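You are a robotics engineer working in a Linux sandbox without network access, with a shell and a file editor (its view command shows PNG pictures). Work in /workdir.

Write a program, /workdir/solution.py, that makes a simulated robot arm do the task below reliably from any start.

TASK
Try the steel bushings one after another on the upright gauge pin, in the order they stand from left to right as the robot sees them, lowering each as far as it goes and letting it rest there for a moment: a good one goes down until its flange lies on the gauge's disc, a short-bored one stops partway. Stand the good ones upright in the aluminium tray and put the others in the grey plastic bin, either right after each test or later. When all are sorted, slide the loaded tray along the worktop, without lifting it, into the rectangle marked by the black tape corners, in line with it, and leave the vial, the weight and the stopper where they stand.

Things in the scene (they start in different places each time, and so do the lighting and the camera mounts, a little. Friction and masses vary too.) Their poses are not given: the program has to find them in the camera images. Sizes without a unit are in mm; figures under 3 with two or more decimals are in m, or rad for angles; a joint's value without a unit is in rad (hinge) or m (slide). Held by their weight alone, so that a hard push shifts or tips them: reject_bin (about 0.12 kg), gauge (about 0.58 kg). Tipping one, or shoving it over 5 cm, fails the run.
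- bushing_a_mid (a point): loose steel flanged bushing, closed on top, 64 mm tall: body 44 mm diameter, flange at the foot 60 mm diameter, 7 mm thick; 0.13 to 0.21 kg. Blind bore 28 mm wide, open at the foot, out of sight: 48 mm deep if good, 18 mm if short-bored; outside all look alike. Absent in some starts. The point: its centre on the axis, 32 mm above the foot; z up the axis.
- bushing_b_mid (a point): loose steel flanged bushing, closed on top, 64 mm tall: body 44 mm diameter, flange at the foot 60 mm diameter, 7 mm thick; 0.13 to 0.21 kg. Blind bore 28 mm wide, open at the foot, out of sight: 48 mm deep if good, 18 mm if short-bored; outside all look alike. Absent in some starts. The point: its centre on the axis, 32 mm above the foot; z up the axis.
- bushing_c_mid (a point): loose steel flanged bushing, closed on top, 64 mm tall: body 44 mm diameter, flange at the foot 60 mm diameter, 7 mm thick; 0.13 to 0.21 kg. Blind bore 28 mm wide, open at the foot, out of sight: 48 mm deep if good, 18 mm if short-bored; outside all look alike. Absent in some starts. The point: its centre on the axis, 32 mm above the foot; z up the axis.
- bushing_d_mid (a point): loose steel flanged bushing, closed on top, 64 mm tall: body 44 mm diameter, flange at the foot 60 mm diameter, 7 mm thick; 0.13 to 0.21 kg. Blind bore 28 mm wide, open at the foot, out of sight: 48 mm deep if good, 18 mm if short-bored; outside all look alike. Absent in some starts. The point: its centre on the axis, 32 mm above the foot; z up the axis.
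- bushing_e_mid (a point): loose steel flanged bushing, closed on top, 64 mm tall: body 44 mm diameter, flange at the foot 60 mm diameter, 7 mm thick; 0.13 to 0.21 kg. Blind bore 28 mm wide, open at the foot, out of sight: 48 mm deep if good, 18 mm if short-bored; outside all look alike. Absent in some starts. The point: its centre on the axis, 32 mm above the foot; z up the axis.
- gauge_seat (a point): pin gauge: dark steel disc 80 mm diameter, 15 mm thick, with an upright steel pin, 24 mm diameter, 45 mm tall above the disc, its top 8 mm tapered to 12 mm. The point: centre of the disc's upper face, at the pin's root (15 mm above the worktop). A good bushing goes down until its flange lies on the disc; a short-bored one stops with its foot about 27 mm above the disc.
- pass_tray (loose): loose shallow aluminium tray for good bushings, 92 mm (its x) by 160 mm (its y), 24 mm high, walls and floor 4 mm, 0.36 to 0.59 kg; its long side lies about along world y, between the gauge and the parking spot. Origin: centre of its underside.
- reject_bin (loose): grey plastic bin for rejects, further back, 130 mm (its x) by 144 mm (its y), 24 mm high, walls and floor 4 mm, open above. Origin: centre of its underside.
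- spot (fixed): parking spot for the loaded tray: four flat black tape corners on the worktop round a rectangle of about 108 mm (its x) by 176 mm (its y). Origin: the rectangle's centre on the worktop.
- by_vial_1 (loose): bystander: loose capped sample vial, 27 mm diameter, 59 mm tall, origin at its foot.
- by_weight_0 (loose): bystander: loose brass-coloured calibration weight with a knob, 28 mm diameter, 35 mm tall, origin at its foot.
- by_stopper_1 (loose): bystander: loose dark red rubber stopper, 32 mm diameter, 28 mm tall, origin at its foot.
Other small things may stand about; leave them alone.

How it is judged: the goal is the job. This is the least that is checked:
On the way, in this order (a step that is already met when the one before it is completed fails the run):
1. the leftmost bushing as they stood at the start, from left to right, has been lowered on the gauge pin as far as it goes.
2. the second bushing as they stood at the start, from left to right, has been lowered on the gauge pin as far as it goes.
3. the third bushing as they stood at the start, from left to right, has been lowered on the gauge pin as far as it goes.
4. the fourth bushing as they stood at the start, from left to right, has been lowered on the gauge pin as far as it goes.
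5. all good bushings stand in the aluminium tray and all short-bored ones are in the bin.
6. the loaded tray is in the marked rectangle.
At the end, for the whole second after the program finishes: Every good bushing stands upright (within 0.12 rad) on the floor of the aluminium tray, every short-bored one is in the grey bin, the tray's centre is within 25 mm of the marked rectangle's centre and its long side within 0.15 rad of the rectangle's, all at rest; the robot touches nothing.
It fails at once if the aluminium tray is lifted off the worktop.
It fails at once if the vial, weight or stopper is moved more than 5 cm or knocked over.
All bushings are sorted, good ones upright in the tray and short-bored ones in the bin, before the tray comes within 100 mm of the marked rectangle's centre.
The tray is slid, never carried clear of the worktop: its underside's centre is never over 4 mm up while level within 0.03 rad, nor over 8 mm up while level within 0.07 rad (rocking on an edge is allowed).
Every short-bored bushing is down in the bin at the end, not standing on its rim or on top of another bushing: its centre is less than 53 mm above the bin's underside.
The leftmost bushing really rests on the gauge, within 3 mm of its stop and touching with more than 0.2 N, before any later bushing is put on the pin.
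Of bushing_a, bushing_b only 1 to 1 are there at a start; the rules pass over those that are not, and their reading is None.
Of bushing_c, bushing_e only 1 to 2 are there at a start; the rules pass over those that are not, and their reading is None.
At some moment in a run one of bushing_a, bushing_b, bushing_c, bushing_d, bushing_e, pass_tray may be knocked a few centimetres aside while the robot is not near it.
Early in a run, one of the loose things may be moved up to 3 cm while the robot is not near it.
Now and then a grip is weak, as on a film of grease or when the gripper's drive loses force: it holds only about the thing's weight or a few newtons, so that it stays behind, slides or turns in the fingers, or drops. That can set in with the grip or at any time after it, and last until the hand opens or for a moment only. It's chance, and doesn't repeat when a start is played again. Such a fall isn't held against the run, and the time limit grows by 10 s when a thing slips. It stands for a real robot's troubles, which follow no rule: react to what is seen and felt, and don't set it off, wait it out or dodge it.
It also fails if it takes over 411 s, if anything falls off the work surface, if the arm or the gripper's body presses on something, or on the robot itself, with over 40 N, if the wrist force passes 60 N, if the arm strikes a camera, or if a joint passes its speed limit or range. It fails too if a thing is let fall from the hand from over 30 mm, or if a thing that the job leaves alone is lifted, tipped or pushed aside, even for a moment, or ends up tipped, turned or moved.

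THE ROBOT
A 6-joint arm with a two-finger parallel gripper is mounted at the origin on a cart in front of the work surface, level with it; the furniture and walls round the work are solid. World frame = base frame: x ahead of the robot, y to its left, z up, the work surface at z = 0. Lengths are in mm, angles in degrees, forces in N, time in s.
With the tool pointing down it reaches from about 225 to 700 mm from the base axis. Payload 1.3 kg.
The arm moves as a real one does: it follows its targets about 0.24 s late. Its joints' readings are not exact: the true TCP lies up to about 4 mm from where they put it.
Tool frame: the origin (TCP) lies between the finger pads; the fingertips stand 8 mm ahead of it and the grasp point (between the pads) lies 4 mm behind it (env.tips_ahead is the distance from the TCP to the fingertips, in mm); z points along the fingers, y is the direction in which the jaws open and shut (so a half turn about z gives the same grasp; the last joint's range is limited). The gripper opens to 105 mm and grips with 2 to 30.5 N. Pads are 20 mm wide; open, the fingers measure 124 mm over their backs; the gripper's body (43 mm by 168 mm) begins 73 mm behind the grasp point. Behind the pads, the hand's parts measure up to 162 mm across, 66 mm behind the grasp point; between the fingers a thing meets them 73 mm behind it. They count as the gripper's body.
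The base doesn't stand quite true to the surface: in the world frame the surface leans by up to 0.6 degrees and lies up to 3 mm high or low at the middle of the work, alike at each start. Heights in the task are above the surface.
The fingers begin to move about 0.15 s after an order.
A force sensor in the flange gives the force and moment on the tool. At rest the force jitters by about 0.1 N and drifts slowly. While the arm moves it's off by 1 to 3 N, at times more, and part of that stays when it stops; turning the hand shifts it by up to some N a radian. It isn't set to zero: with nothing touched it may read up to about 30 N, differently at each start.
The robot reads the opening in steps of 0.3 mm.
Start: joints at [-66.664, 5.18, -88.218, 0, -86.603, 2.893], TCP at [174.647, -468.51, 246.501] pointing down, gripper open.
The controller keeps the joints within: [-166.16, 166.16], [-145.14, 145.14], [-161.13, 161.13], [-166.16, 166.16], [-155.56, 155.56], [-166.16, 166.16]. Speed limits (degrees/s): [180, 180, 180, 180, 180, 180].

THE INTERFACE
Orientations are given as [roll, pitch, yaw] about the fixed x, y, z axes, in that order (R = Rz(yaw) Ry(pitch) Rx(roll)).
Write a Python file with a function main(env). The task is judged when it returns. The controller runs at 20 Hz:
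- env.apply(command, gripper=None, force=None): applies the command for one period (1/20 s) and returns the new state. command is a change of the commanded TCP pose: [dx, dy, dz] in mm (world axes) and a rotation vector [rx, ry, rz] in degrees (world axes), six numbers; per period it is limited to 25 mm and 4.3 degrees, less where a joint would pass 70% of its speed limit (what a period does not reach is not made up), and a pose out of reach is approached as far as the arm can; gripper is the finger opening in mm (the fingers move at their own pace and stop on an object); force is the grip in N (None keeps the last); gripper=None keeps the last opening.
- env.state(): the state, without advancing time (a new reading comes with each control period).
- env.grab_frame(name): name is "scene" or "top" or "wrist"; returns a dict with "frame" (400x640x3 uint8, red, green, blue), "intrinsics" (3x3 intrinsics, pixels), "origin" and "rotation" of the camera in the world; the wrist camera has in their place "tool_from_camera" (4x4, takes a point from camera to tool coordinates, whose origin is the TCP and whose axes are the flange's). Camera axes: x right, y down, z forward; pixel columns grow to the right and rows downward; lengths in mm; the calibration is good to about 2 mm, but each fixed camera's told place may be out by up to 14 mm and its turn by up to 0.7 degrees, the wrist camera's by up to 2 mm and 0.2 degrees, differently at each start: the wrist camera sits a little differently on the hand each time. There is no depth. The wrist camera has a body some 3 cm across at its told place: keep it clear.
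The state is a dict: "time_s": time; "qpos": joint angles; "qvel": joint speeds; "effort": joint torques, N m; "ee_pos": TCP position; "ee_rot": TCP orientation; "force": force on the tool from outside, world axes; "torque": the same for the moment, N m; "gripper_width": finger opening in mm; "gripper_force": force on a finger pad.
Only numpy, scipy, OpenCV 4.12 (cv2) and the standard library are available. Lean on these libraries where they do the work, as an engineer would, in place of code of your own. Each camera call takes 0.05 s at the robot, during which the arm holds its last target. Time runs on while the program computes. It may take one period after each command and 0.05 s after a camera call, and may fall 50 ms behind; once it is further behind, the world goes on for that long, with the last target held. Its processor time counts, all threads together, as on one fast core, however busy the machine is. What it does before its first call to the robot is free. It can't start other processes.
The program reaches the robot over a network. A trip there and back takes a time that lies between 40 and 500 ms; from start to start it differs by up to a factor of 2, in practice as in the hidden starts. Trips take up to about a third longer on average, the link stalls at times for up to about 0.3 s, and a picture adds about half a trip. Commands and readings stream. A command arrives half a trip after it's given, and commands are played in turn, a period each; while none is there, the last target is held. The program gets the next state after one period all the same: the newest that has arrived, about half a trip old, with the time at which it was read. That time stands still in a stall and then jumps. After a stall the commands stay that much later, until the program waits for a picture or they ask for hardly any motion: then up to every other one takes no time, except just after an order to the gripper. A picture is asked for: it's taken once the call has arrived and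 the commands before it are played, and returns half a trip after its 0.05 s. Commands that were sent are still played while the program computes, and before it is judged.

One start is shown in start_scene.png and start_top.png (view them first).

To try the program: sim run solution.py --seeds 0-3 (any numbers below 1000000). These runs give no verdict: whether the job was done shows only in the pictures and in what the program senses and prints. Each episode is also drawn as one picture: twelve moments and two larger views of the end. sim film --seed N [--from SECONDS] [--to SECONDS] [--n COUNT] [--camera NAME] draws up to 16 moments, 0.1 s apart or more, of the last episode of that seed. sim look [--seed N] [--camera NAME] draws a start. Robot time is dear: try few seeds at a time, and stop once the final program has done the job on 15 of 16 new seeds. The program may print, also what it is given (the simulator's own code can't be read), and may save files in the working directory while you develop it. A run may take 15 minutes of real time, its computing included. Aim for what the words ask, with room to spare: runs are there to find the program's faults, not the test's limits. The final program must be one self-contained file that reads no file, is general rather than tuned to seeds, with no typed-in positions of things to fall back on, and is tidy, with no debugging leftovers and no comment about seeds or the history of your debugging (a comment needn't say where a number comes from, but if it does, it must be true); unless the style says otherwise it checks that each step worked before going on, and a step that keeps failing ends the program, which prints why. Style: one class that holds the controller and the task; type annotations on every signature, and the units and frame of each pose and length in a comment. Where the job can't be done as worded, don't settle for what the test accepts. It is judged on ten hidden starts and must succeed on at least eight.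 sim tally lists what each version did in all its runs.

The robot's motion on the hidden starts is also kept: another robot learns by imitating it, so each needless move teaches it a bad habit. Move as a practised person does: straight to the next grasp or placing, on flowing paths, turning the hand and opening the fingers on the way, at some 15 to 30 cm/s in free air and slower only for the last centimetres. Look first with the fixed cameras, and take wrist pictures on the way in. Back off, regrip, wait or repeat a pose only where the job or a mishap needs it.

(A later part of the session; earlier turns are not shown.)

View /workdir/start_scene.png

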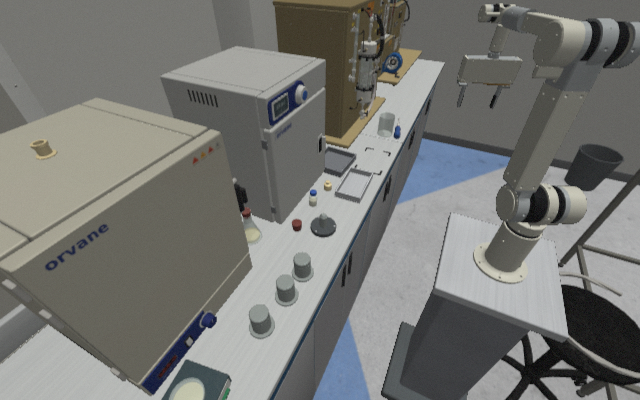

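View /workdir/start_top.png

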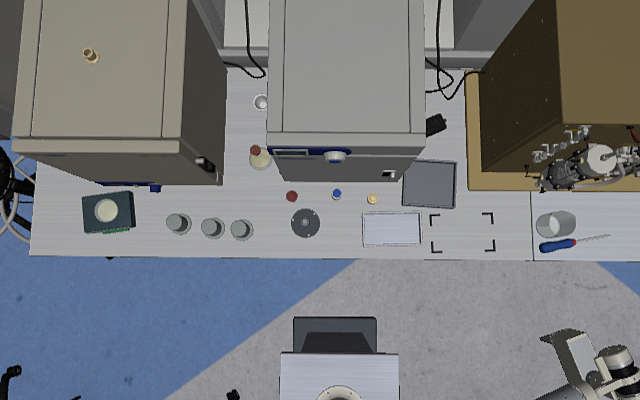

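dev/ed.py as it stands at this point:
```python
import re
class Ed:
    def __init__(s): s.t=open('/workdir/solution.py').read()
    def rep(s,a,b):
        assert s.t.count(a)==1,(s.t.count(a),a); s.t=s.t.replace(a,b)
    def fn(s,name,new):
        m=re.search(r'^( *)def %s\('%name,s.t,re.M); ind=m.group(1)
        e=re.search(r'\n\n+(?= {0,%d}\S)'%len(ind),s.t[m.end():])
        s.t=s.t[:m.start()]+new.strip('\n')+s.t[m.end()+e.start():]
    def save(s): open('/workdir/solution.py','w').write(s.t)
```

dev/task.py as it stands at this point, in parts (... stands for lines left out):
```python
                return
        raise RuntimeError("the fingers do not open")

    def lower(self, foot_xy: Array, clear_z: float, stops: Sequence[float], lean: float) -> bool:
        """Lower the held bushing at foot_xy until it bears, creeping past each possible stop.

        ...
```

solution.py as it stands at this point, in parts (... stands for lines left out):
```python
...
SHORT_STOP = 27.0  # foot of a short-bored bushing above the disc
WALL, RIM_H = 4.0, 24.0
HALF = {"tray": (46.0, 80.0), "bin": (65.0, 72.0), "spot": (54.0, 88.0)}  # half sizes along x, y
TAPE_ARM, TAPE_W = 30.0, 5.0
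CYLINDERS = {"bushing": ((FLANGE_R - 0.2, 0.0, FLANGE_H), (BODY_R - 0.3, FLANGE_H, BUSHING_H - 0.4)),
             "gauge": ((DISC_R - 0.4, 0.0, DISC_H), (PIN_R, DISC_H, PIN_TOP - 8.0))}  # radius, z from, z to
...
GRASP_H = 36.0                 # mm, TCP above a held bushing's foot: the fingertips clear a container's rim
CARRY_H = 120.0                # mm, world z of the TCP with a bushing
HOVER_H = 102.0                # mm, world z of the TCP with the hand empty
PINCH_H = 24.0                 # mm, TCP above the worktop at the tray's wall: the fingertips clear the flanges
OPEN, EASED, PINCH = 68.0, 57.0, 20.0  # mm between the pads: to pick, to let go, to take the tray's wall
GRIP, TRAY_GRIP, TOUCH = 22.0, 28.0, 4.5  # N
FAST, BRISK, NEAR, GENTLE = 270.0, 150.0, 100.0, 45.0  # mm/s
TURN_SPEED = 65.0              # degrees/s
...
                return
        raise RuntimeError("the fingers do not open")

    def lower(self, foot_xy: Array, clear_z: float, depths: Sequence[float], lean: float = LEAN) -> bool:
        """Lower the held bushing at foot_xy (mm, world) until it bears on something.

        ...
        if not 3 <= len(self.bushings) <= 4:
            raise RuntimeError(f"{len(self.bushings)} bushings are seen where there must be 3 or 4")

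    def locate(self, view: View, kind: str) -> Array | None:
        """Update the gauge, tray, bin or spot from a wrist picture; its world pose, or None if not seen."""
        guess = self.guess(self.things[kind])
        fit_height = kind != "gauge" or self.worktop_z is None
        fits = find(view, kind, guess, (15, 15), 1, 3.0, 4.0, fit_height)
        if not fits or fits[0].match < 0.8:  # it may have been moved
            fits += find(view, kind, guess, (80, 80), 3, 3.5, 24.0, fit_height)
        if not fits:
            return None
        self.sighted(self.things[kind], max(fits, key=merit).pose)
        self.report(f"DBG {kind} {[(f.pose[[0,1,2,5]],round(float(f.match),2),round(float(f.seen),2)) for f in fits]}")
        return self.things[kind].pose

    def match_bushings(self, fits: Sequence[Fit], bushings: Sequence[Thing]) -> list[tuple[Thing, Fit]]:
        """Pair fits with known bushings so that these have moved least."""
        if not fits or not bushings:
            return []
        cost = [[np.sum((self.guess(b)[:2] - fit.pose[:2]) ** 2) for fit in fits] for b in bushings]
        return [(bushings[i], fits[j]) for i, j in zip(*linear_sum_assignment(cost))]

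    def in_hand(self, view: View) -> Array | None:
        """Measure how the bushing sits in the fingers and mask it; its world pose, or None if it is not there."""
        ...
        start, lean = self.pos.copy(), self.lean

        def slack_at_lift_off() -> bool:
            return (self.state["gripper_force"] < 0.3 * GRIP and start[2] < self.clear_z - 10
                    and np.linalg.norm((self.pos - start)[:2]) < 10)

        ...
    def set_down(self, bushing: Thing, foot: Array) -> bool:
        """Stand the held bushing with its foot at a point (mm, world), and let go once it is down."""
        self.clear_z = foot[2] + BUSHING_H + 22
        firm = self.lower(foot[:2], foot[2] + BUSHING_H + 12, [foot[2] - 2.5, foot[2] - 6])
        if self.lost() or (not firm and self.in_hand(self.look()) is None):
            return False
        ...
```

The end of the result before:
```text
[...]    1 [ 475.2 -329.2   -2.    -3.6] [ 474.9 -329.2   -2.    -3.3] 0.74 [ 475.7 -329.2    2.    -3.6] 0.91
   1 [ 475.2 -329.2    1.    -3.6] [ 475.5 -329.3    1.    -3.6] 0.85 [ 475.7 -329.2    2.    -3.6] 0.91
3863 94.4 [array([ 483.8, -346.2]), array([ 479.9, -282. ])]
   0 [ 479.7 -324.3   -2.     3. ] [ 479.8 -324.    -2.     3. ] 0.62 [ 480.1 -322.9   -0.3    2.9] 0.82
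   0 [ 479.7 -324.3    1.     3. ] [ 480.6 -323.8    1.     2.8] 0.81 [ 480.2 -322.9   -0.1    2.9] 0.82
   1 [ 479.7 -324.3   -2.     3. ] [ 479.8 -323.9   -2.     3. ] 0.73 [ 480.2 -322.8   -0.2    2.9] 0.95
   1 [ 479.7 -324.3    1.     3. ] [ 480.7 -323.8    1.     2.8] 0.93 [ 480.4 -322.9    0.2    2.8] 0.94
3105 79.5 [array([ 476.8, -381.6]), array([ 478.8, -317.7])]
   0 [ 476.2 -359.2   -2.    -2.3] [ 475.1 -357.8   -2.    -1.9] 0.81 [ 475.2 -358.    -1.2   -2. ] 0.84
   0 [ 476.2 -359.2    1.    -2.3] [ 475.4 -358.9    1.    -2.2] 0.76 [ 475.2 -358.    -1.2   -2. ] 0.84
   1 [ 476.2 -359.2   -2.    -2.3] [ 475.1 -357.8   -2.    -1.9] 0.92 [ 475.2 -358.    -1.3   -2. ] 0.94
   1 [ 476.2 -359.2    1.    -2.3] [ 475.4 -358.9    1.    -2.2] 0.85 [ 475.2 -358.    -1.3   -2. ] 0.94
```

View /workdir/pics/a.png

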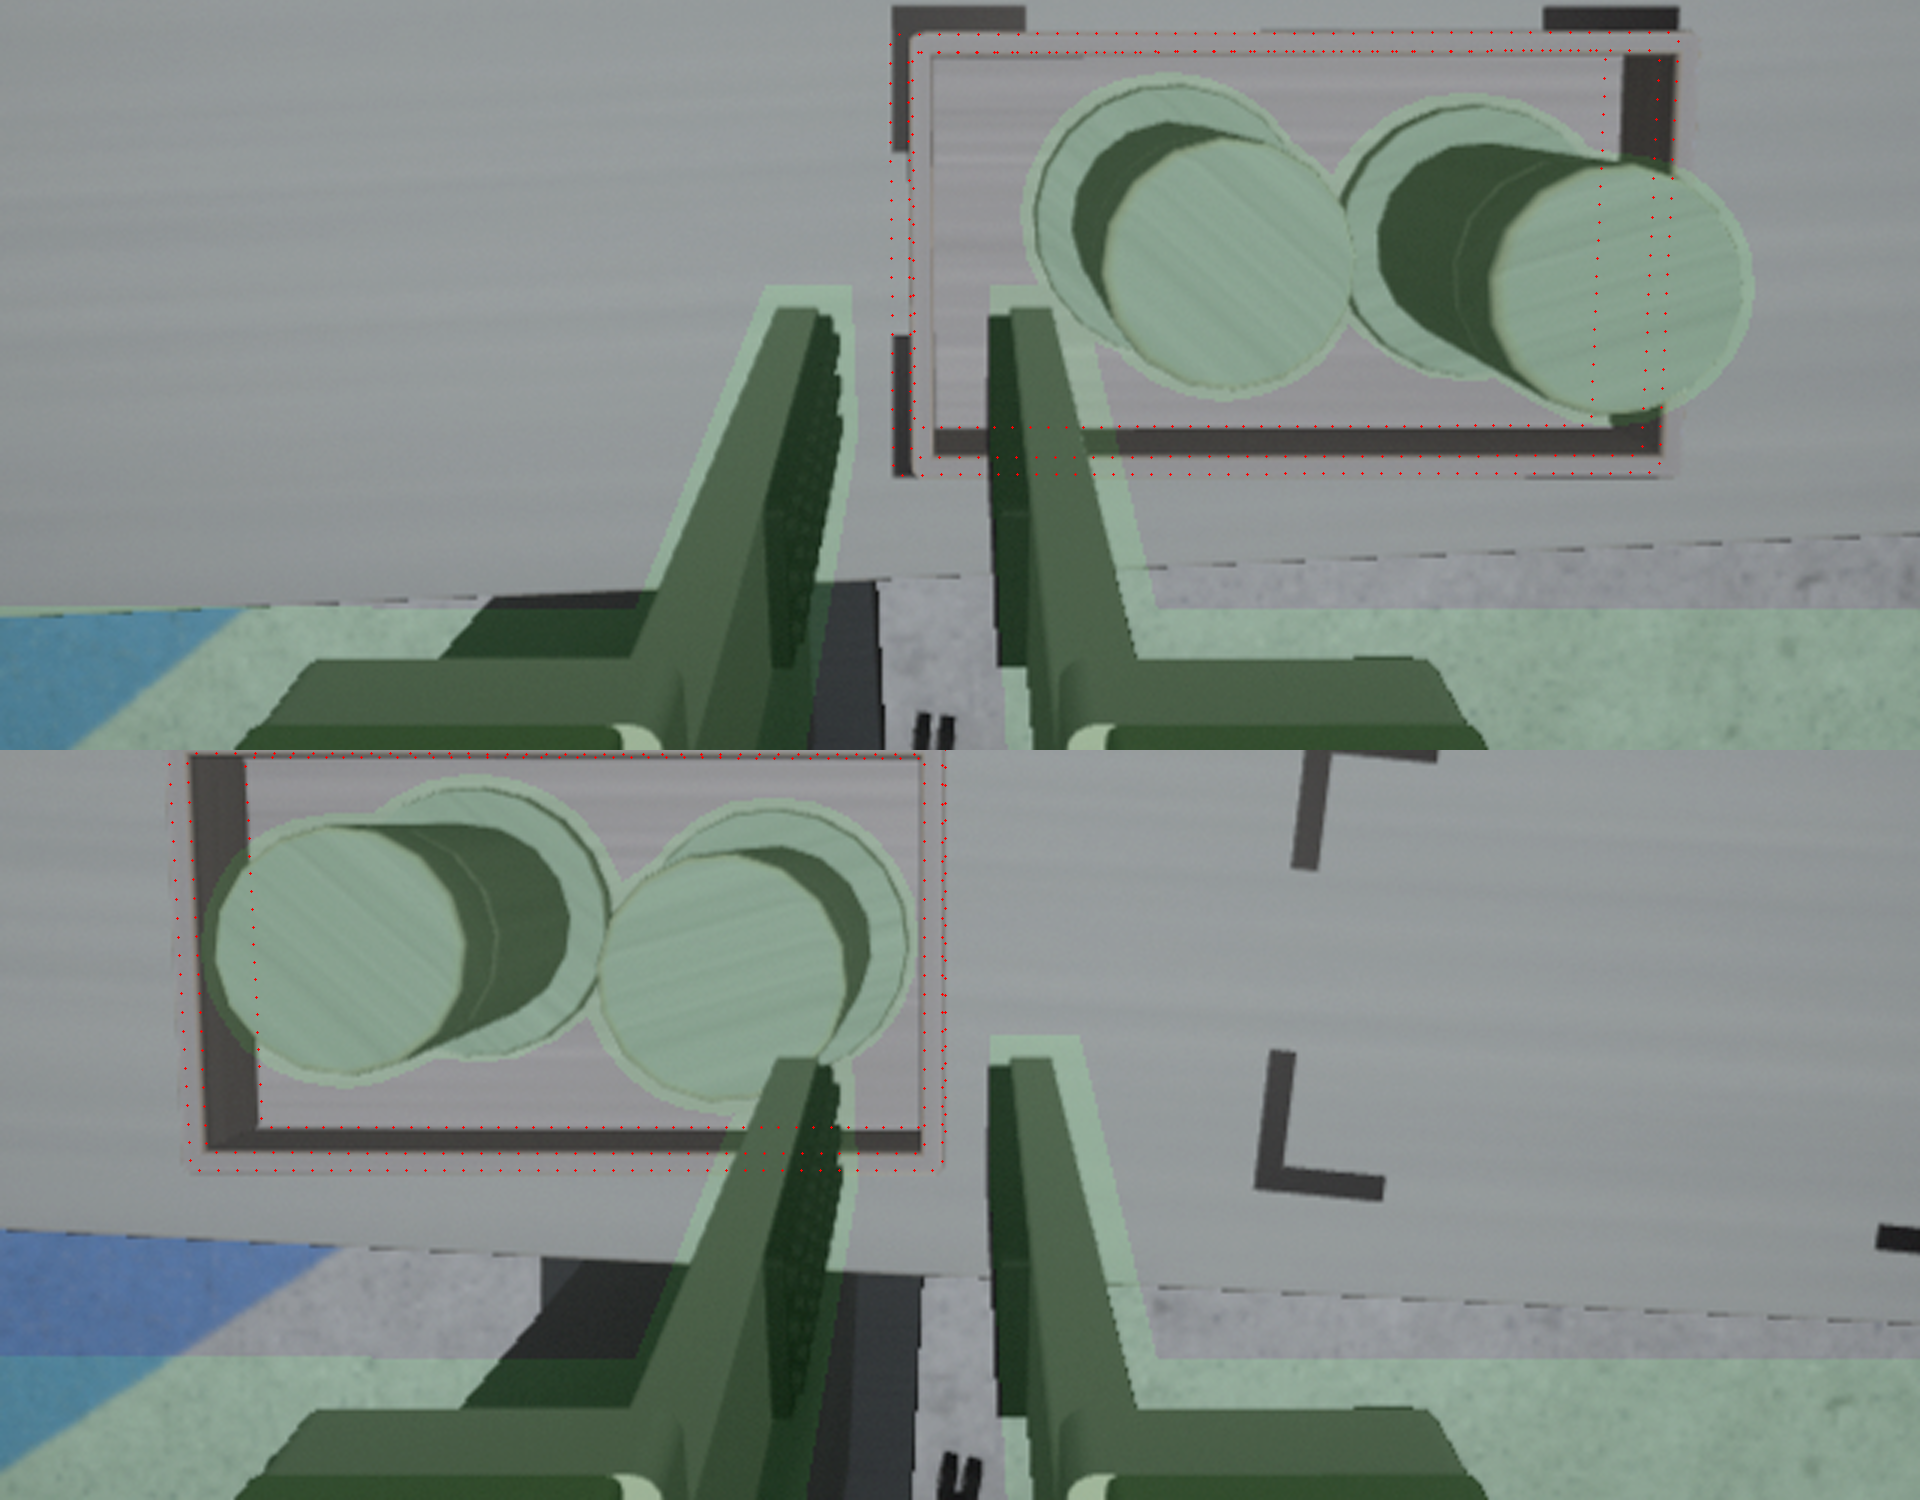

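```bash
cd /workdir; cat > dev/p6.py <<'E'
from ed import Ed
import re
e=Ed()
e.t=re.sub(r'\n *self\.report\(f"DBG.*','',e.t)
e.t=re.sub(r' DBG \{firm\}.*"\)','")',e.t)
e.fn('locate','''
    def locate(self, view: View, kind: str) -> Array | None:
        """Update the gauge, tray, bin or spot from a wrist picture; its world pose, or None if not seen."""
        guess = self.guess(self.things[kind])
        view = View(**{**vars(view), "hidden": view.hidden.copy()})
        for b in self.inside(kind):
            hide_bushing(view, upright(*to_world(guess, b.slot, WALL)))
        fit_height = kind != "gauge" or self.worktop_z is None
        fits = find(view, kind, guess, (15, 15), 1, 3.0, 4.0, fit_height)
        if not fits or fits[0].match < 0.8:  # it may have been moved
            fits += find(view, kind, guess, (80, 80), 3, 3.5, 24.0, fit_height)
        if not fits:
            return None
        best = max(fits, key=merit)
        if kind in SLOTS and best.match < 0.88:  # a wall's two edges are easily taken for each other
            for shift in ((WALL, 0), (-WALL, 0), (0, WALL), (0, -WALL)):
                fits.append(refine(view, kind, upright(*to_world(best.pose, shift), best.pose[5]), [0, 1, 2, 5]))
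        self.sighted(self.things[kind], max(fits, key=merit).pose)
        return self.things[kind].pose
''')
e.rep("GRIP, TRAY_GRIP, TOUCH = 22.0,","GRIP, TRAY_GRIP, TOUCH = 16.0,")
e.rep("< 0.3 * GRIP","< 0.5 * GRIP")
e.rep("PINCH_H = 24.0","PINCH_H = 25.0")
e.rep('''        firm = self.lower(foot[:2], foot[2] + BUSHING_H + 12, [foot[2] - 2.5, foot[2] - 6])''',
'''        lean = min(self.held_lean, 30.0) if self.held_lean > LEAN + 4 else LEAN
        firm = self.lower(foot[:2], foot[2] + BUSHING_H + 12, [foot[2] - 2.5, foot[2] - 6], lean)''')
e.rep("lean: float = LEAN) -> bool:","lean: float) -> bool:")
e.fn('park_tray','''
    def draw_tray(self, tray: Array, spot: Array) -> None:
        """Pinch an end wall of the tray and slide it from one world pose to the other."""
        ys = [b.slot[1] for b in self.inside("tray")] or [0.0]
        end = -1 if min(ys) > -36 or -min(ys) < max(ys) else 1  # the leading wall, unless a bushing stands at it

        def at_wall(pose: Array, height: float) -> Array:  # TCP, mm, world
            return np.r_[to_world(pose, (0.0, end * END_WALL))[:2], self.worktop_z + height]

        self.move([leg(at_wall(tray, BUSHING_H + 26), BRISK, tray[5], opening=PINCH),
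                   leg(at_wall(tray, PINCH_H), NEAR)])
        if abs(self.close(TRAY_GRIP) - WALL) < 2.5:
            self.move([leg(at_wall(pose, PINCH_H), BRISK, pose[5]) for pose in self.slide_path(tray, spot)])
            self.hold(4)
            self.things["tray"].pose = upright(*spot[:2], tray[2], spot[5])
        else:
            self.report("the fingers missed the tray's wall")
        self.release(PINCH)
        self.move([leg([*self.pos[:2], CARRY_H], BRISK)])

    def park_tray(self) -> None:
        """Slide the tray into the tape corners, and check that it is there with its load."""
        tray = self.guess(self.things["tray"])
        self.travel([*to_world(tray, (-12, -END_WALL))[:2], CARRY_H], tray[5], PINCH)
        for _ in range(TRIES + 1):
            view = self.look()
            tray = self.locate(view, "tray")
            if self.things["spot"].rough:
                self.locate(view, "spot")
            if tray is None:  # take a wider view
                self.travel([*to_world(self.guess(self.things["tray"]), (-30, 0))[:2], CARRY_H + 45], self.yaw)
                continue
            loaded = self.check_contents(view, "tray", tray)
            spot = self.guess(self.things["spot"])
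            miss, skew = np.linalg.norm(tray[:2] - spot[:2]), abs(tray[5] - spot[5])
            if miss < 8 and skew < 3:
                self.report(f"the tray is parked, {miss:.1f} mm and {skew:.1f} degrees off")
                if not loaded:
                    raise RuntimeError("a good bushing is not to be seen standing in the tray")
                return
            self.draw_tray(tray, spot)
        raise RuntimeError("the tray does not end up in the marked rectangle")
''')
e.rep("TAPE_ARM, TAPE_W =",'END_WALL = HALF["tray"][1] - WALL / 2  # y of the middle of the tray\'s end wall\nTAPE_ARM, TAPE_W =')
e.save()
E
PYTHONPATH=dev python3 dev/p6.py; grep -n DBG solution.py; awk 'length>120{print FILENAME": "FNR}' solution.py; python3 -m pyflakes solution.py; sed -n '1,62p;225,760p' solution.py
```

```text
"""Gauge the bushings on the pin, sort them into tray and bin, and slide the tray into its spot.

Lengths are in mm, angles in degrees, forces in N. Poses are in the world (robot base) frame unless a
comment says otherwise. Things are found by fitting their known edges to the pictures: roughly with the
top camera, then closely with the wrist camera on the way in.
"""
from __future__ import annotations

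from itertools import product
from types import SimpleNamespace
from typing import Any, Callable, Sequence

import cv2
import numpy as np
from scipy.ndimage import maximum_filter
from scipy.optimize import linear_sum_assignment
from scipy.spatial.transform import Rotation

Array = np.ndarray
View = SimpleNamespace   # a picture and its camera, see make_view
Fit = SimpleNamespace    # a thing found in a picture, see refine
Thing = SimpleNamespace  # what is known of a thing, see BushingSorter.new_thing
Leg = SimpleNamespace    # a straight piece of a path, see leg

# Sizes of the things, mm. A thing's own frame has its origin at the centre of its underside, z up.
BODY_R, FLANGE_R, FLANGE_H, BUSHING_H = 22.0, 30.0, 7.0, 64.0
DISC_R, DISC_H, PIN_R, PIN_TOP = 40.0, 15.0, 12.0, 60.0
SHORT_STOP = 27.0  # foot of a short-bored bushing above the disc
WALL, RIM_H = 4.0, 24.0
HALF = {"tray": (46.0, 80.0), "bin": (65.0, 72.0), "spot": (54.0, 88.0)}  # half sizes along x, y
END_WALL = HALF["tray"][1] - WALL / 2  # y of the middle of the tray's end wall
TAPE_ARM, TAPE_W = 30.0, 5.0
CYLINDERS = {"bushing": ((FLANGE_R - 0.2, 0.0, FLANGE_H), (BODY_R - 0.3, FLANGE_H, BUSHING_H - 0.4)),
             "gauge": ((DISC_R - 0.4, 0.0, DISC_H), (PIN_R, DISC_H, PIN_TOP - 8.0))}  # radius, z from, z to
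# Where bushings go (x, y; mm, container's frame). The tray's -y end stays free for a finger.
SLOTS = {"tray": ((0.0, 42.0), (0.0, -22.0)), "bin": ((27.0, -2.0), (-27.0, -34.5), (-27.0, 31.0))}

# The work cell, mm, world frame.
WORK_MIDDLE, WORK_REACH = (520.0, 20.0), (120.0, 500.0)  # the part of the worktop that is searched (x, y)
FURNITURE_X = 605.0            # the ovens' fronts: no part of the hand may pass this, except over the bin
LANE_X = FURNITURE_X - 120.0   # with the TCP here the hand clears them at any yaw
OVEN_SIDE_Y = -158.0           # the side of the oven next to the bin

# The hand.
PERIOD = 0.05                  # s
LAG = 0.11                     # s, the part of the arm's lag that commands make up for by leading
CAMERA, CAMERA_R = (74.0, 5.0, -136.0), 17.0  # mm: the wrist camera's place in the tool frame, its radius
LEAN = 12.0                    # degrees: the wrist leans back about the jaw axis, away from the ovens
ROW_YAW, BIN_YAW = 38.0, 101.0  # degrees: least reach towards the ovens; slim in the gap between them
GRASP_H = 36.0                 # mm, TCP above a held bushing's foot: the fingertips clear a container's rim
CARRY_H = 120.0                # mm, world z of the TCP with a bushing
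HOVER_H = 102.0                # mm, world z of the TCP with the hand empty
PINCH_H = 25.0                 # mm, TCP above the worktop at the tray's wall: the fingertips clear the flanges
OPEN, EASED, PINCH = 68.0, 57.0, 20.0  # mm between the pads: to pick, to let go, to take the tray's wall
GRIP, TRAY_GRIP, TOUCH = 16.0, 28.0, 4.5  # N
FAST, BRISK, NEAR, GENTLE = 270.0, 150.0, 100.0, 45.0  # mm/s
TURN_SPEED = 65.0              # degrees/s
TRIES = 4


# ---------------------------------------------------------------- vision
# A thing's pose is [x, y, z, roll, pitch, yaw]: its origin in mm and its turn in degrees, world frame.
        for _ in range(4):
            w = weight / (1 + ((miss - jacobian @ change) / (0.4 * half)) ** 2)
            change = np.linalg.solve(jacobian.T * w @ jacobian + 0.02 * np.eye(len(free)), jacobian.T @ (w * miss))
        pose[free] += change
    in_place = (weight > 0.1) & (np.abs(miss - jacobian @ change) < max(0.9 / pixel, 0.8))
    return Fit(pose=pose, seen=seen.mean(), match=in_place.sum() / max(seen.sum(), 1))


def merit(fit: Fit) -> float:
    """Rank of a fit: mostly how well it matches, a little how much of it is in view."""
    return fit.match * fit.seen ** 0.3


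def find(view: View, kind: str, pose: Array, reach: Sequence[float], count: int = 1, grid: float = 3.0,
         yaw_reach: float = 12.0, fit_height: bool = False) -> list[Fit]:
    """Convincing fits, best first, of an upright thing within reach (x, y; mm) and yaw_reach (degrees) of a pose."""
    boxy = kind in HALF
    turns = [(0.0, 0.0, yaw) for yaw in (np.arange(-yaw_reach, yaw_reach + 1, 4.0) if boxy else [0.0])]
    free = [0, 1, 5] if boxy else [0, 1]
    fits = [refine(view, kind, start, free) for start in search(view, kind, pose, (*reach, 0.0), turns, count, grid)]
    if fit_height:  # a half-hidden bushing does not tell its height
        fits = [refine(view, kind, fit.pose, free + [2]) if kind != "bushing" or fit.seen > 0.75 else fit
                for fit in fits if fit.match > 0.3]
    least_seen = 0.2 if kind == "gauge" else 0.3  # the bushing in the hand hides most of the gauge
    return sorted((fit for fit in fits if fit.match > 0.55 and fit.seen > least_seen), key=merit, reverse=True)


# ---------------------------------------------------------------- geometry

def upright(x: float, y: float, z: float = 0.0, yaw: float = 0.0) -> Array:
    """World pose of an upright thing; mm and degrees."""
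    return np.array([x, y, z, 0.0, 0.0, yaw])


def to_world(pose: Array, xy: Sequence[float], z: float = 0.0) -> Array:
    """World position (mm) of a point given in the frame of the thing at pose."""
    return pose[:3] + turn(pose[3:]) @ [xy[0], xy[1], z]


def to_local(pose: Array, point: Array) -> Array:
    """A world point's x, y (mm) in the frame of the thing at pose."""
    return ((point[:3] - pose[:3]) @ turn(pose[3:]))[:2]


def hand_axes(yaw: float, lean: float) -> Array:
    """Tool axes in the world: pointing down, turned by yaw, the wrist leant back about the jaw axis (degrees)."""
    return turn([180.0, -lean, yaw])


def reach_ahead(yaw: float, lean: float) -> float:
    """How far (mm, world x) the gripper's body and the camera stick out beyond the TCP; angles in degrees."""
    corners = np.array([[22.0, 84.0, -70.0], [22.0, -84.0, -70.0], CAMERA])  # mm, tool frame
    return float((corners @ hand_axes(yaw, lean)[0] + [0.0, 0.0, CAMERA_R]).max())


def leg(xyz: Sequence[float], speed: float, yaw: float | None = None, lean: float | None = None,
        opening: float | None = None) -> Leg:
    """A straight move of the TCP to xyz (mm, world) at speed (mm/s); yaw and lean in degrees, opening in mm."""
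    return Leg(xyz=np.array(xyz, float), speed=speed, yaw=yaw, lean=lean, opening=opening)


# ---------------------------------------------------------------- controller and task

class BushingSorter:
    """Drives the arm through the whole job. A step that keeps failing raises RuntimeError."""

    def __init__(self, env: Any) -> None:
        self.env = env
        self.state: dict = env.state()
        self.pos = np.array(self.state["ee_pos"], float)  # commanded TCP, mm, world
        self.yaw, self.lean = float(self.state["ee_rot"][2]), 0.0  # commanded, degrees, see hand_axes
        self.clear_z = 0.0  # world z (mm) to which the TCP must rise before it moves sideways
        self.held: Array | None = None  # foot of the bushing in the hand, mm, tool frame
        self.held_lean = LEAN  # the lean (degrees) at which that bushing hangs upright
        self.worktop_z: float | None = None  # world z (mm) of the worktop, once it has been felt at the gauge
        self.top_errors: list[Array] = []  # wrist less top camera positions (x, y), mm, world
        self.things: dict[str, Thing] = {}  # gauge, tray, bin and spot
        self.bushings: list[Thing] = []  # left to right as they stood at the start

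    # ---- motion

    def report(self, text: str) -> None:
        print(f"{self.state['time_s']:6.1f} s  {text}")

    def hold(self, periods: int, opening: float | None = None, force: float | None = None) -> None:
        """Keep the target for some periods; opening in mm, force in N."""
        for _ in range(periods):
            self.state = self.env.apply(np.zeros(6), opening, force)

    def step(self, target: Array, opening: float | None = None) -> None:
        """Command [x, y, z, yaw, lean] (mm and degrees, world) for one period."""
        rotation = Rotation.from_matrix(hand_axes(*target[3:]) @ hand_axes(self.yaw, self.lean).T)
        self.state = self.env.apply(np.r_[target[:3] - self.pos, rotation.as_rotvec(degrees=True)], opening)
        self.pos, self.yaw, self.lean = target[:3].copy(), float(target[3]), float(target[4])

    def move(self, legs: Sequence[Leg], until: Callable[[], bool] | None = None) -> bool:
        """Run through the legs in one flowing motion. False if `until`, or losing the bushing, cut it short."""
        start = here = np.r_[self.pos, self.yaw, self.lean]
        steps, openings = [], []
        for piece in legs:
            there = np.r_[piece.xyz, here[3] if piece.yaw is None else piece.yaw,
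                          here[4] if piece.lean is None else piece.lean]
            seconds = max(np.linalg.norm((there - here)[:3]) / piece.speed,
                          np.linalg.norm((there - here)[3:]) / TURN_SPEED)
            count = max(1, int(np.ceil(seconds / PERIOD)))
            steps += [(there - here) / count] * count
            openings += [piece.opening] * count
            here = there
        window = np.hanning(11)[1:-1]  # rounds the corners and the changes of speed
        steps = np.stack([np.convolve(column, window / window.sum()) for column in np.transpose(steps)], axis=1)
        steps = np.r_[steps, np.zeros((1, 5))]
        targets = start + np.cumsum(steps, axis=0) + steps * LAG / PERIOD
        openings = [None] * 4 + openings + [None] * 5
        for target, change, opening in zip(targets, steps, openings):
            self.step(target, opening)
            if self.lost() or (until is not None and until()):
                if np.linalg.norm(change[:2]) > 2.0:
                    for share in (0.6, 0.3, 0.1):
                        self.step(np.r_[self.pos, self.yaw, self.lean] + share * change)
                return False
        return True

    def travel(self, xyz: Sequence[float], yaw: float, opening: float | None = None,
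               until: Callable[[], bool] | None = None) -> bool:
        """Rise, then go to a TCP position (mm, world) above the things, keeping clear of the ovens."""
        legs = []
        if self.pos[2] < self.clear_z - 10:
            # The big joints start late, which swings the fingers inwards; a small outward lead cancels that.
            outward = np.r_[self.pos[:2] / np.linalg.norm(self.pos[:2]), 0.0]
            legs = [leg(self.pos + 2.5 * outward + [0, 0, 6], GENTLE, lean=self.lean + 0.6),
                    leg([*self.pos[:2], max(self.clear_z, min(xyz[2], CARRY_H))], BRISK, lean=self.lean)]
        if (self.yaw > BIN_YAW - 5) != (yaw > BIN_YAW - 5):  # into or out of the gap in which the bin stands
            legs.append(leg([LANE_X, OVEN_SIDE_Y - 40.0, xyz[2]], FAST, BIN_YAW - 14.0, LEAN, opening))
        return self.move(legs + [leg(xyz, FAST, yaw, LEAN, opening)], until)

    def still(self) -> bool:
        return np.abs(self.state["qvel"]).max() < 1.5

    def lost(self) -> bool:
        """Whether the fingers have shut on nothing while they should hold a bushing."""
        return self.held is not None and self.state["gripper_width"] < 2 * BODY_R - 8

    def empty(self) -> bool:
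        return self.held is None or self.lost()

    def close(self, force: float) -> float:
        """Shut the fingers with a force in N, and return the opening (mm) at which they stop."""
        widths = [self.state["gripper_width"]]
        for _ in range(50):
            before = self.state["time_s"]
            self.hold(1, 0.0, force)
            if self.state["time_s"] > before:
                widths.append(self.state["gripper_width"])
            needed = 2 if self.state["gripper_force"] > 0.7 * force else 4  # readings that must agree
            if widths[-1] < widths[0] - 3 and np.ptp(widths[-needed:]) < 0.6:
                break
        return widths[-1]

    def release(self, opening: float) -> None:
        """Open the fingers to opening (mm) and see that they let go."""
        self.held = None
        for _ in range(50):
            self.hold(1, opening)
            if self.state["gripper_width"] > opening - 6:
                return
        raise RuntimeError("the fingers do not open")

    def lower(self, foot_xy: Array, clear_z: float, depths: Sequence[float], lean: float) -> bool:
        """Lower the held bushing at foot_xy (mm, world) until it bears on something.

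        clear_z and depths are world heights of its foot (mm); it is over foot_xy from clear_z down.
        Each depth lies just below a possible stop, and the hand goes no further until the readings, which
        come late, show that it got there unhindered. True if a stop held the hand up; the hand has then eased
        off so that the bushing rests. False if none did, as when the bushing slides in a weak grip.
        """
        offset = hand_axes(self.yaw, lean) @ self.held
        unloaded = self.state["force"][2]

        def load() -> float:
            return self.state["force"][2] - unloaded

        legs = [leg([*foot_xy, clear_z] - offset, NEAR * 1.2, lean=lean)]
        for depth in depths:
            if clear_z > depth + 20:
                legs.append(leg([*foot_xy, depth + 12] - offset, NEAR))
            self.move(legs + [leg([*foot_xy, depth] - offset, GENTLE)], lambda: load() > 2 * TOUCH)
            pressed = 0
            for _ in range(40):
                self.hold(1)
                gap = self.state["ee_pos"][2] - self.pos[2]
                pressed = pressed + 1 if load() > TOUCH and self.still() and gap > 0.7 else 0
                if pressed == 2:
                    self.step(np.r_[self.pos[:2], self.state["ee_pos"][2] - 0.5, self.yaw, self.lean])
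                    return True
                if gap <= 0.7 or self.lost():
                    break
            if load() > TOUCH / 2 or self.lost():
                break
            legs, clear_z = [], depth
        return False

    # ---- looking

    def look_from_top(self) -> View:
        frame = self.env.grab_frame("top")
        self.state = self.env.state()
        return make_view(frame, frame["origin"], turn(frame["rotation"]))

    def look(self) -> View:
        """A wrist picture with the fingers masked. A picture lags the readings, so the arm settles first."""
        self.hold(4)
        for _ in range(TRIES):
            frame = self.env.grab_frame("wrist")
            self.state = self.env.state()
            if self.still():
                break
        tcp, axes, mount = self.state["ee_pos"], turn(self.state["ee_rot"]), np.asarray(frame["tool_from_camera"])
< truncated lines 280-339 >
...    if not fits or fits[0].match < 0.8:  # it may have been moved
            fits += find(view, kind, guess, (80, 80), 3, 3.5, 24.0, fit_height)
        if not fits:
            return None
        best = max(fits, key=merit)
        if kind in SLOTS and best.match < 0.88:  # a wall's two edges are easily taken for each other
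            for shift in ((WALL, 0), (-WALL, 0), (0, WALL), (0, -WALL)):
                fits.append(refine(view, kind, upright(*to_world(best.pose, shift), best.pose[5]), [0, 1, 2, 5]))
        self.sighted(self.things[kind], max(fits, key=merit).pose)
        return self.things[kind].pose

    def match_bushings(self, fits: Sequence[Fit], bushings: Sequence[Thing]) -> list[tuple[Thing, Fit]]:
        """Pair fits with known bushings so that these have moved least."""
        if not fits or not bushings:
            return []
        cost = [[np.sum((self.guess(b)[:2] - fit.pose[:2]) ** 2) for fit in fits] for b in bushings]
        return [(bushings[i], fits[j]) for i, j in zip(*linear_sum_assignment(cost))]

    def in_hand(self, view: View) -> Array | None:
        """Measure how the bushing sits in the fingers and mask it; its world pose, or None if it is not there."""
        tcp, axes = self.state["ee_pos"], turn(self.state["ee_rot"])

        def fit_from(start: Array) -> Fit:  # with the hand's yaw, its pitch is the turn about the jaw axis
            return refine(view, "bushing", start, [0, 1, 2, 4], BUSHING_H - 2)

        fits = [fit_from(np.r_[tcp + axes @ self.held, 0.0, self.held_lean - self.lean, self.yaw])]
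        if fits[0].match < 0.95:  # it may have slid or turned
            fits.append(fit_from(fits[0].pose + [0, 0, -3, 0, 0, 0]))
        if max(fit.match for fit in fits) < 0.93:
            for pitch in range(-24, 25, 6):
                middle = upright(*(tcp - turn([0, pitch, self.yaw]) @ [0, 0, GRASP_H + 8]), self.yaw)
                fits.append(fit_from(search(view, "bushing", middle, (9, 9, 30), [(0, pitch, 0)], 1, 3.0)[0]))
        fit = max(fits, key=merit)
        if self.lost() or fit.match < 0.65:
            return None
        self.held, self.held_lean = (fit.pose[:3] - tcp) @ axes, self.lean + fit.pose[4]
        hide_bushing(view, fit.pose)
        return fit.pose

    # ---- steps of the job

    @staticmethod
    def hover_for(pose: Array, z: float, back: float = 16.0) -> Array:
        """TCP position (mm, world) at height z, back mm short of a pose so that the camera sees it past the hand."""
        x, y = pose[:2] - back * hand_axes(ROW_YAW, 0.0)[:2, 0]
        return np.array([min(x, FURNITURE_X - 85), y, z])

    def choose_grasp(self, bushing: Thing) -> tuple[float, float, float]:
        """Lean and yaw (degrees) and opening (mm) that keep the hand clear of the neighbours and the ovens."""
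        others = [self.guess(b) for b in self.bushings if b is not bushing]

        def room(option: tuple[float, float, float]) -> float:
            lean, yaw, opening = option
            gaps = [FURNITURE_X - 6 - bushing.pose[0] - reach_ahead(yaw, lean)]
            sweep = (BUSHING_H - GRASP_H) * np.tan(np.radians(lean)) / 2  # a leaning finger is wider, mm
            for other in others:
                across, along = np.abs(to_local(upright(*bushing.pose[:3], yaw), other) + [sweep, 0])
                gaps.append(np.hypot(max(across - 10 - sweep, 0), max(along - opening / 2 - 10, 0)) - BODY_R)
            return min(5.0, *gaps)

        yaws = ROW_YAW + np.array([0, -12, 15, -30, 32, -55])
        options = list(product((LEAN, LEAN + 8, LEAN + 16), yaws, (OPEN, EASED)))  # the plainest first
        return next((option for option in options if room(option) >= 5), None) or max(options, key=room)

    def grip(self, bushing: Thing) -> bool:
        """Shut the fingers, which stand round the bushing, and check that it is between them."""
        if abs(self.close(GRIP) - 2 * BODY_R) > 3:
            self.release(OPEN)
            return False
        self.held, self.held_lean = (bushing.pose[:3] - self.pos) @ hand_axes(self.yaw, self.lean), self.lean
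        return True

    def sight_bushing(self, bushing: Thing) -> bool:
        """Go over a bushing and measure it, and its neighbours, with the wrist camera."""
        for _ in range(2):
            guess = self.guess(bushing)
            self.travel(self.hover_for(guess, HOVER_H + max(guess[2], 0.0)), ROW_YAW, OPEN)
            fits = find(self.look(), "bushing", guess, (100, 130), 4, fit_height=True)
            own = None
            for b, fit in self.match_bushings([fit for fit in fits if fit.match > 0.7], self.bushings):
                if b is bushing:
                    own = fit
                    self.sighted(b, fit.pose)
                elif not b.done:
                    self.sighted(b, upright(*fit.pose[:2], b.pose[2]))
            if own is None or own.seen > 0.75:
                break
        return own is not None

    def pick(self, bushing: Thing) -> bool:
        """Take hold of a bushing that the wrist camera has just measured."""
        lean, yaw, opening = self.choose_grasp(bushing)
        foot = bushing.pose[:3]
        bushing.start = foot if bushing.start is None else bushing.start
        self.clear_z = foot[2] + BUSHING_H + 22
        unloaded = self.state["force"][2]
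        if not self.move([leg([*foot[:2], self.clear_z], NEAR * 1.2, yaw, lean, opening),
                          leg(foot + [0, 0, GRASP_H], NEAR)], lambda: self.state["force"][2] - unloaded > 12):
            return False
        return self.grip(bushing)

    def carry(self, bushing: Thing, kind: str, xyz: Array, yaw: float) -> tuple[View, Array] | None:
        """Carry the held bushing to a TCP position (mm, world) and look at it and at the thing of that kind.

        Returns the picture and the thing's world pose; None if one of the two is not seen or the bushing is gone.
        """
        start, lean = self.pos.copy(), self.lean

        def slack_at_lift_off() -> bool:
            return (self.state["gripper_force"] < 0.5 * GRIP and start[2] < self.clear_z - 10
                    and np.linalg.norm((self.pos - start)[:2]) < 10)

        if not self.travel(xyz, yaw, until=slack_at_lift_off) and not self.lost():
            self.report("the grip has gone slack: taking a fresh one")
            self.move([leg(start, NEAR, lean=lean)])
            self.release(EASED)
            if self.grip(bushing):
                self.travel(xyz, yaw)
        if self.empty():
            return None
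        view = self.look()
        pose = None if self.in_hand(view) is None else self.locate(view, kind)
        return None if pose is None else (view, pose)

    def test(self, bushing: Thing) -> bool:
        """Lower the held bushing on the pin, let it rest, and judge it by the height at which it stopped."""
        for attempt in range(TRIES):
            back = (20.0 if self.worktop_z is None else 9.0) + 15 * attempt
            hover = self.hover_for(self.guess(self.things["gauge"]), CARRY_H + 15 * attempt, back)
            arrival = self.carry(bushing, "gauge", hover, ROW_YAW)
            if self.empty():
                return False
            if arrival is None:
                continue
            gauge = arrival[1]
            disc = gauge[2] + DISC_H
            lean = float(np.clip(self.held_lean, -5, 32)) if abs(self.held_lean - LEAN) > 4 else LEAN
            hang = -(hand_axes(self.yaw, lean) @ self.held)[2]  # TCP above the foot, mm
            firm = self.lower(gauge[:2], gauge[2] + PIN_TOP + 12, [disc + SHORT_STOP - 3.5, disc - 3, disc - 6.5], lean)
            self.clear_z = CARRY_H
            pose = None if self.lost() else self.in_hand(self.look())  # it rests while the picture is taken
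            if self.lost():
                return False
            if pose is None:
                continue
            height, new_hang = pose[2] - disc, self.state["ee_pos"][2] - pose[2]
            self.report(f"stopped {height:.1f} mm above the disc")
            stop = 0.0 if height < SHORT_STOP / 2 else SHORT_STOP
            pushed_up = hang - new_hang > 1.5
            if abs(height - stop) > 4.5 or not (firm or pushed_up):
                continue
            bushing.pose, bushing.home = upright(*pose[:3]), "bin" if stop else "tray"
            self.worktop_z = gauge[2] = pose[2] - stop - DISC_H
            self.clear_z = pose[2] + BUSHING_H + 22
            if pushed_up or lean != LEAN or abs(new_hang - GRASP_H) > 5:
                self.report("it does not sit right in the fingers: taking a fresh grip")
                self.release(EASED)
                self.move([leg(pose[:3] + [0, 0, GRASP_H], GENTLE, lean=LEAN)])
                return self.grip(bushing)
            return True
        raise RuntimeError("the bushing does not go down on the pin")

    def free_slot(self, kind: str, pose: Array, inside: Sequence[Thing]) -> tuple[Array, float]:
        """Where (x, y; mm, container's frame) the next bushing goes, and the room (mm) round its flange there."""
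        limit = np.subtract(HALF[kind], WALL + FLANGE_R + 2)
        spots = np.array(list(product(*(np.arange(-edge, edge + 0.1, 0.5) for edge in limit))))
        if kind == "bin":  # the camera must stay clear of the oven's corner
            camera = spots @ turn(pose[3:])[:2, :2].T + pose[:2] + (hand_axes(BIN_YAW, LEAN) @ CAMERA)[:2]
            spots = spots[np.linalg.norm(np.maximum([FURNITURE_X, OVEN_SIDE_Y] - camera, 0), axis=1) > CAMERA_R + 4]
        room = np.min([(limit + 2 - np.abs(spots)).min(axis=1)]
                      + [np.linalg.norm(spots - b.slot, axis=1) - 2 * FLANGE_R for b in inside], axis=0)
        best = min(3.0, room.max())
        spots = spots[room >= best]
        wanted = SLOTS[kind][min(len(inside), len(SLOTS[kind]) - 1)]
        return spots[np.linalg.norm(spots - wanted, axis=1).argmin()], best

    def inside(self, kind: str) -> list[Thing]:
        return [b for b in self.bushings if b.done and b.home == kind]

    def check_contents(self, view: View, kind: str, pose: Array) -> bool:
        """Update the bushings in the container at a world pose. False if one that should show does not."""
        inside = self.inside(kind)
        if not inside:
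            return True
        for b in inside:
            b.pose = upright(*to_world(pose, b.slot)[:2], self.worktop_z + WALL)
        fits = find(view, "bushing", upright(*pose[:2], self.worktop_z + WALL), (45, 60), len(inside) + 1)
        pairs = self.match_bushings([fit for fit in fits if fit.match > 0.65], inside)
        for b, fit in pairs:
            b.pose, b.slot = fit.pose, to_local(pose, fit.pose)
        return all(any(b is seen for seen, _ in pairs) or refine(view, "bushing", b.pose, [0]).seen < 0.6
                   for b in inside)

    def set_down(self, bushing: Thing, foot: Array) -> bool:
        """Stand the held bushing with its foot at a point (mm, world), and let go once it is down."""
        self.clear_z = foot[2] + BUSHING_H + 22
        lean = min(self.held_lean, 30.0) if self.held_lean > LEAN + 4 else LEAN
        firm = self.lower(foot[:2], foot[2] + BUSHING_H + 12, [foot[2] - 2.5, foot[2] - 6], lean)
        if self.lost() or (not firm and self.in_hand(self.look()) is None):
            return False
        height = (self.state["ee_pos"] + turn(self.state["ee_rot"]) @ self.held)[2] - foot[2]
        if height > (FLANGE_H + 4 if bushing.home == "bin" else 4):  # in the bin it may lie on another's flange
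            return False
        self.release(EASED)
        bushing.pose = upright(*foot)
        return True

    def place(self, bushing: Thing) -> bool:
        """Stand the held bushing in the tray or the bin."""
        kind = bushing.home
        for attempt in range(TRIES):
            guess, inside = self.guess(self.things[kind]), self.inside(kind)
            if kind == "bin":
                hover = np.r_[guess[:2] + [-90, -12], CARRY_H]
            else:
                hover = self.hover_for(to_world(guess, SLOTS[kind][bool(inside)]), CARRY_H)
            hover += np.array([-45, 0, 25]) * min(attempt, 2)  # a wider view after a failure
            arrival = self.carry(bushing, kind, hover, BIN_YAW if kind == "bin" else ROW_YAW)
            if self.empty():
                return False
            if arrival is None or (not self.check_contents(arrival[0], kind, arrival[1]) and attempt < 2):
                continue
            bushing.slot, room = self.free_slot(kind, arrival[1], inside)
            if kind == "tray" and room < 1 and len(inside) == 1:
                self.report("the bushing in the tray has been knocked into the way: moving it back first")
                self.travel([*bushing.start[:2], CARRY_H], ROW_YAW)
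                if not self.empty() and self.set_down(bushing, bushing.start):
                    inside[0].done = False
                    self.sort(inside[0])
                    return False
            elif room < (1 if kind == "tray" else BODY_R - FLANGE_R + 1):
                raise RuntimeError(f"there is no room left in the {kind}")
            elif self.set_down(bushing, np.r_[to_world(arrival[1], bushing.slot)[:2], self.worktop_z + WALL]):
                return True
            if self.empty():
                return False
        raise RuntimeError(f"the bushing cannot be stood in the {kind}")

    def recover(self, bushing: Thing, near: Array) -> None:
        """Draw the arm back and find, with the top camera, a bushing that got away near a point (mm, world)."""
        self.travel([LANE_X - 150, self.pos[1] * 0.7, 170.0], ROW_YAW, OPEN)
        self.hold(4)
        view, error = self.look_from_top(), self.top_error()
        fits = find(view, "bushing", upright(*WORK_MIDDLE), np.add(WORK_REACH, [30, 0]), 8, 4.0)
        for height in (DISC_H, DISC_H + SHORT_STOP):
            fits += find(view, "bushing", self.guess(self.things["gauge"]) - error + [0, 0, height, 0, 0, 0], (8, 8))
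        others = [self.guess(b)[:2] for b in self.bushings if b is not bushing]
        spare = [fit for fit in fits if all(np.linalg.norm((fit.pose + error)[:2] - xy) > 35 for xy in others)]
        if not spare:
            raise RuntimeError("a bushing is not to be seen standing anywhere: it may have fallen over")
        fit = max(spare, key=lambda fit: merit(fit) - np.linalg.norm(fit.pose[:2] - near[:2]) / 1000)
        bushing.pose, bushing.rough = fit.pose + error, False
        if bushing.home:  # it may have come down where it belongs
            bushing.slot = to_local(self.guess(self.things[bushing.home]), bushing.pose)
            bushing.done = bool((np.abs(bushing.slot) < np.subtract(HALF[bushing.home], FLANGE_R - 1)).all())

    def sort(self, bushing: Thing) -> None:
        """Test one bushing, unless it has been tested, and put it where it belongs."""
        for _ in range(TRIES + 2):
            if not self.sight_bushing(bushing):
```

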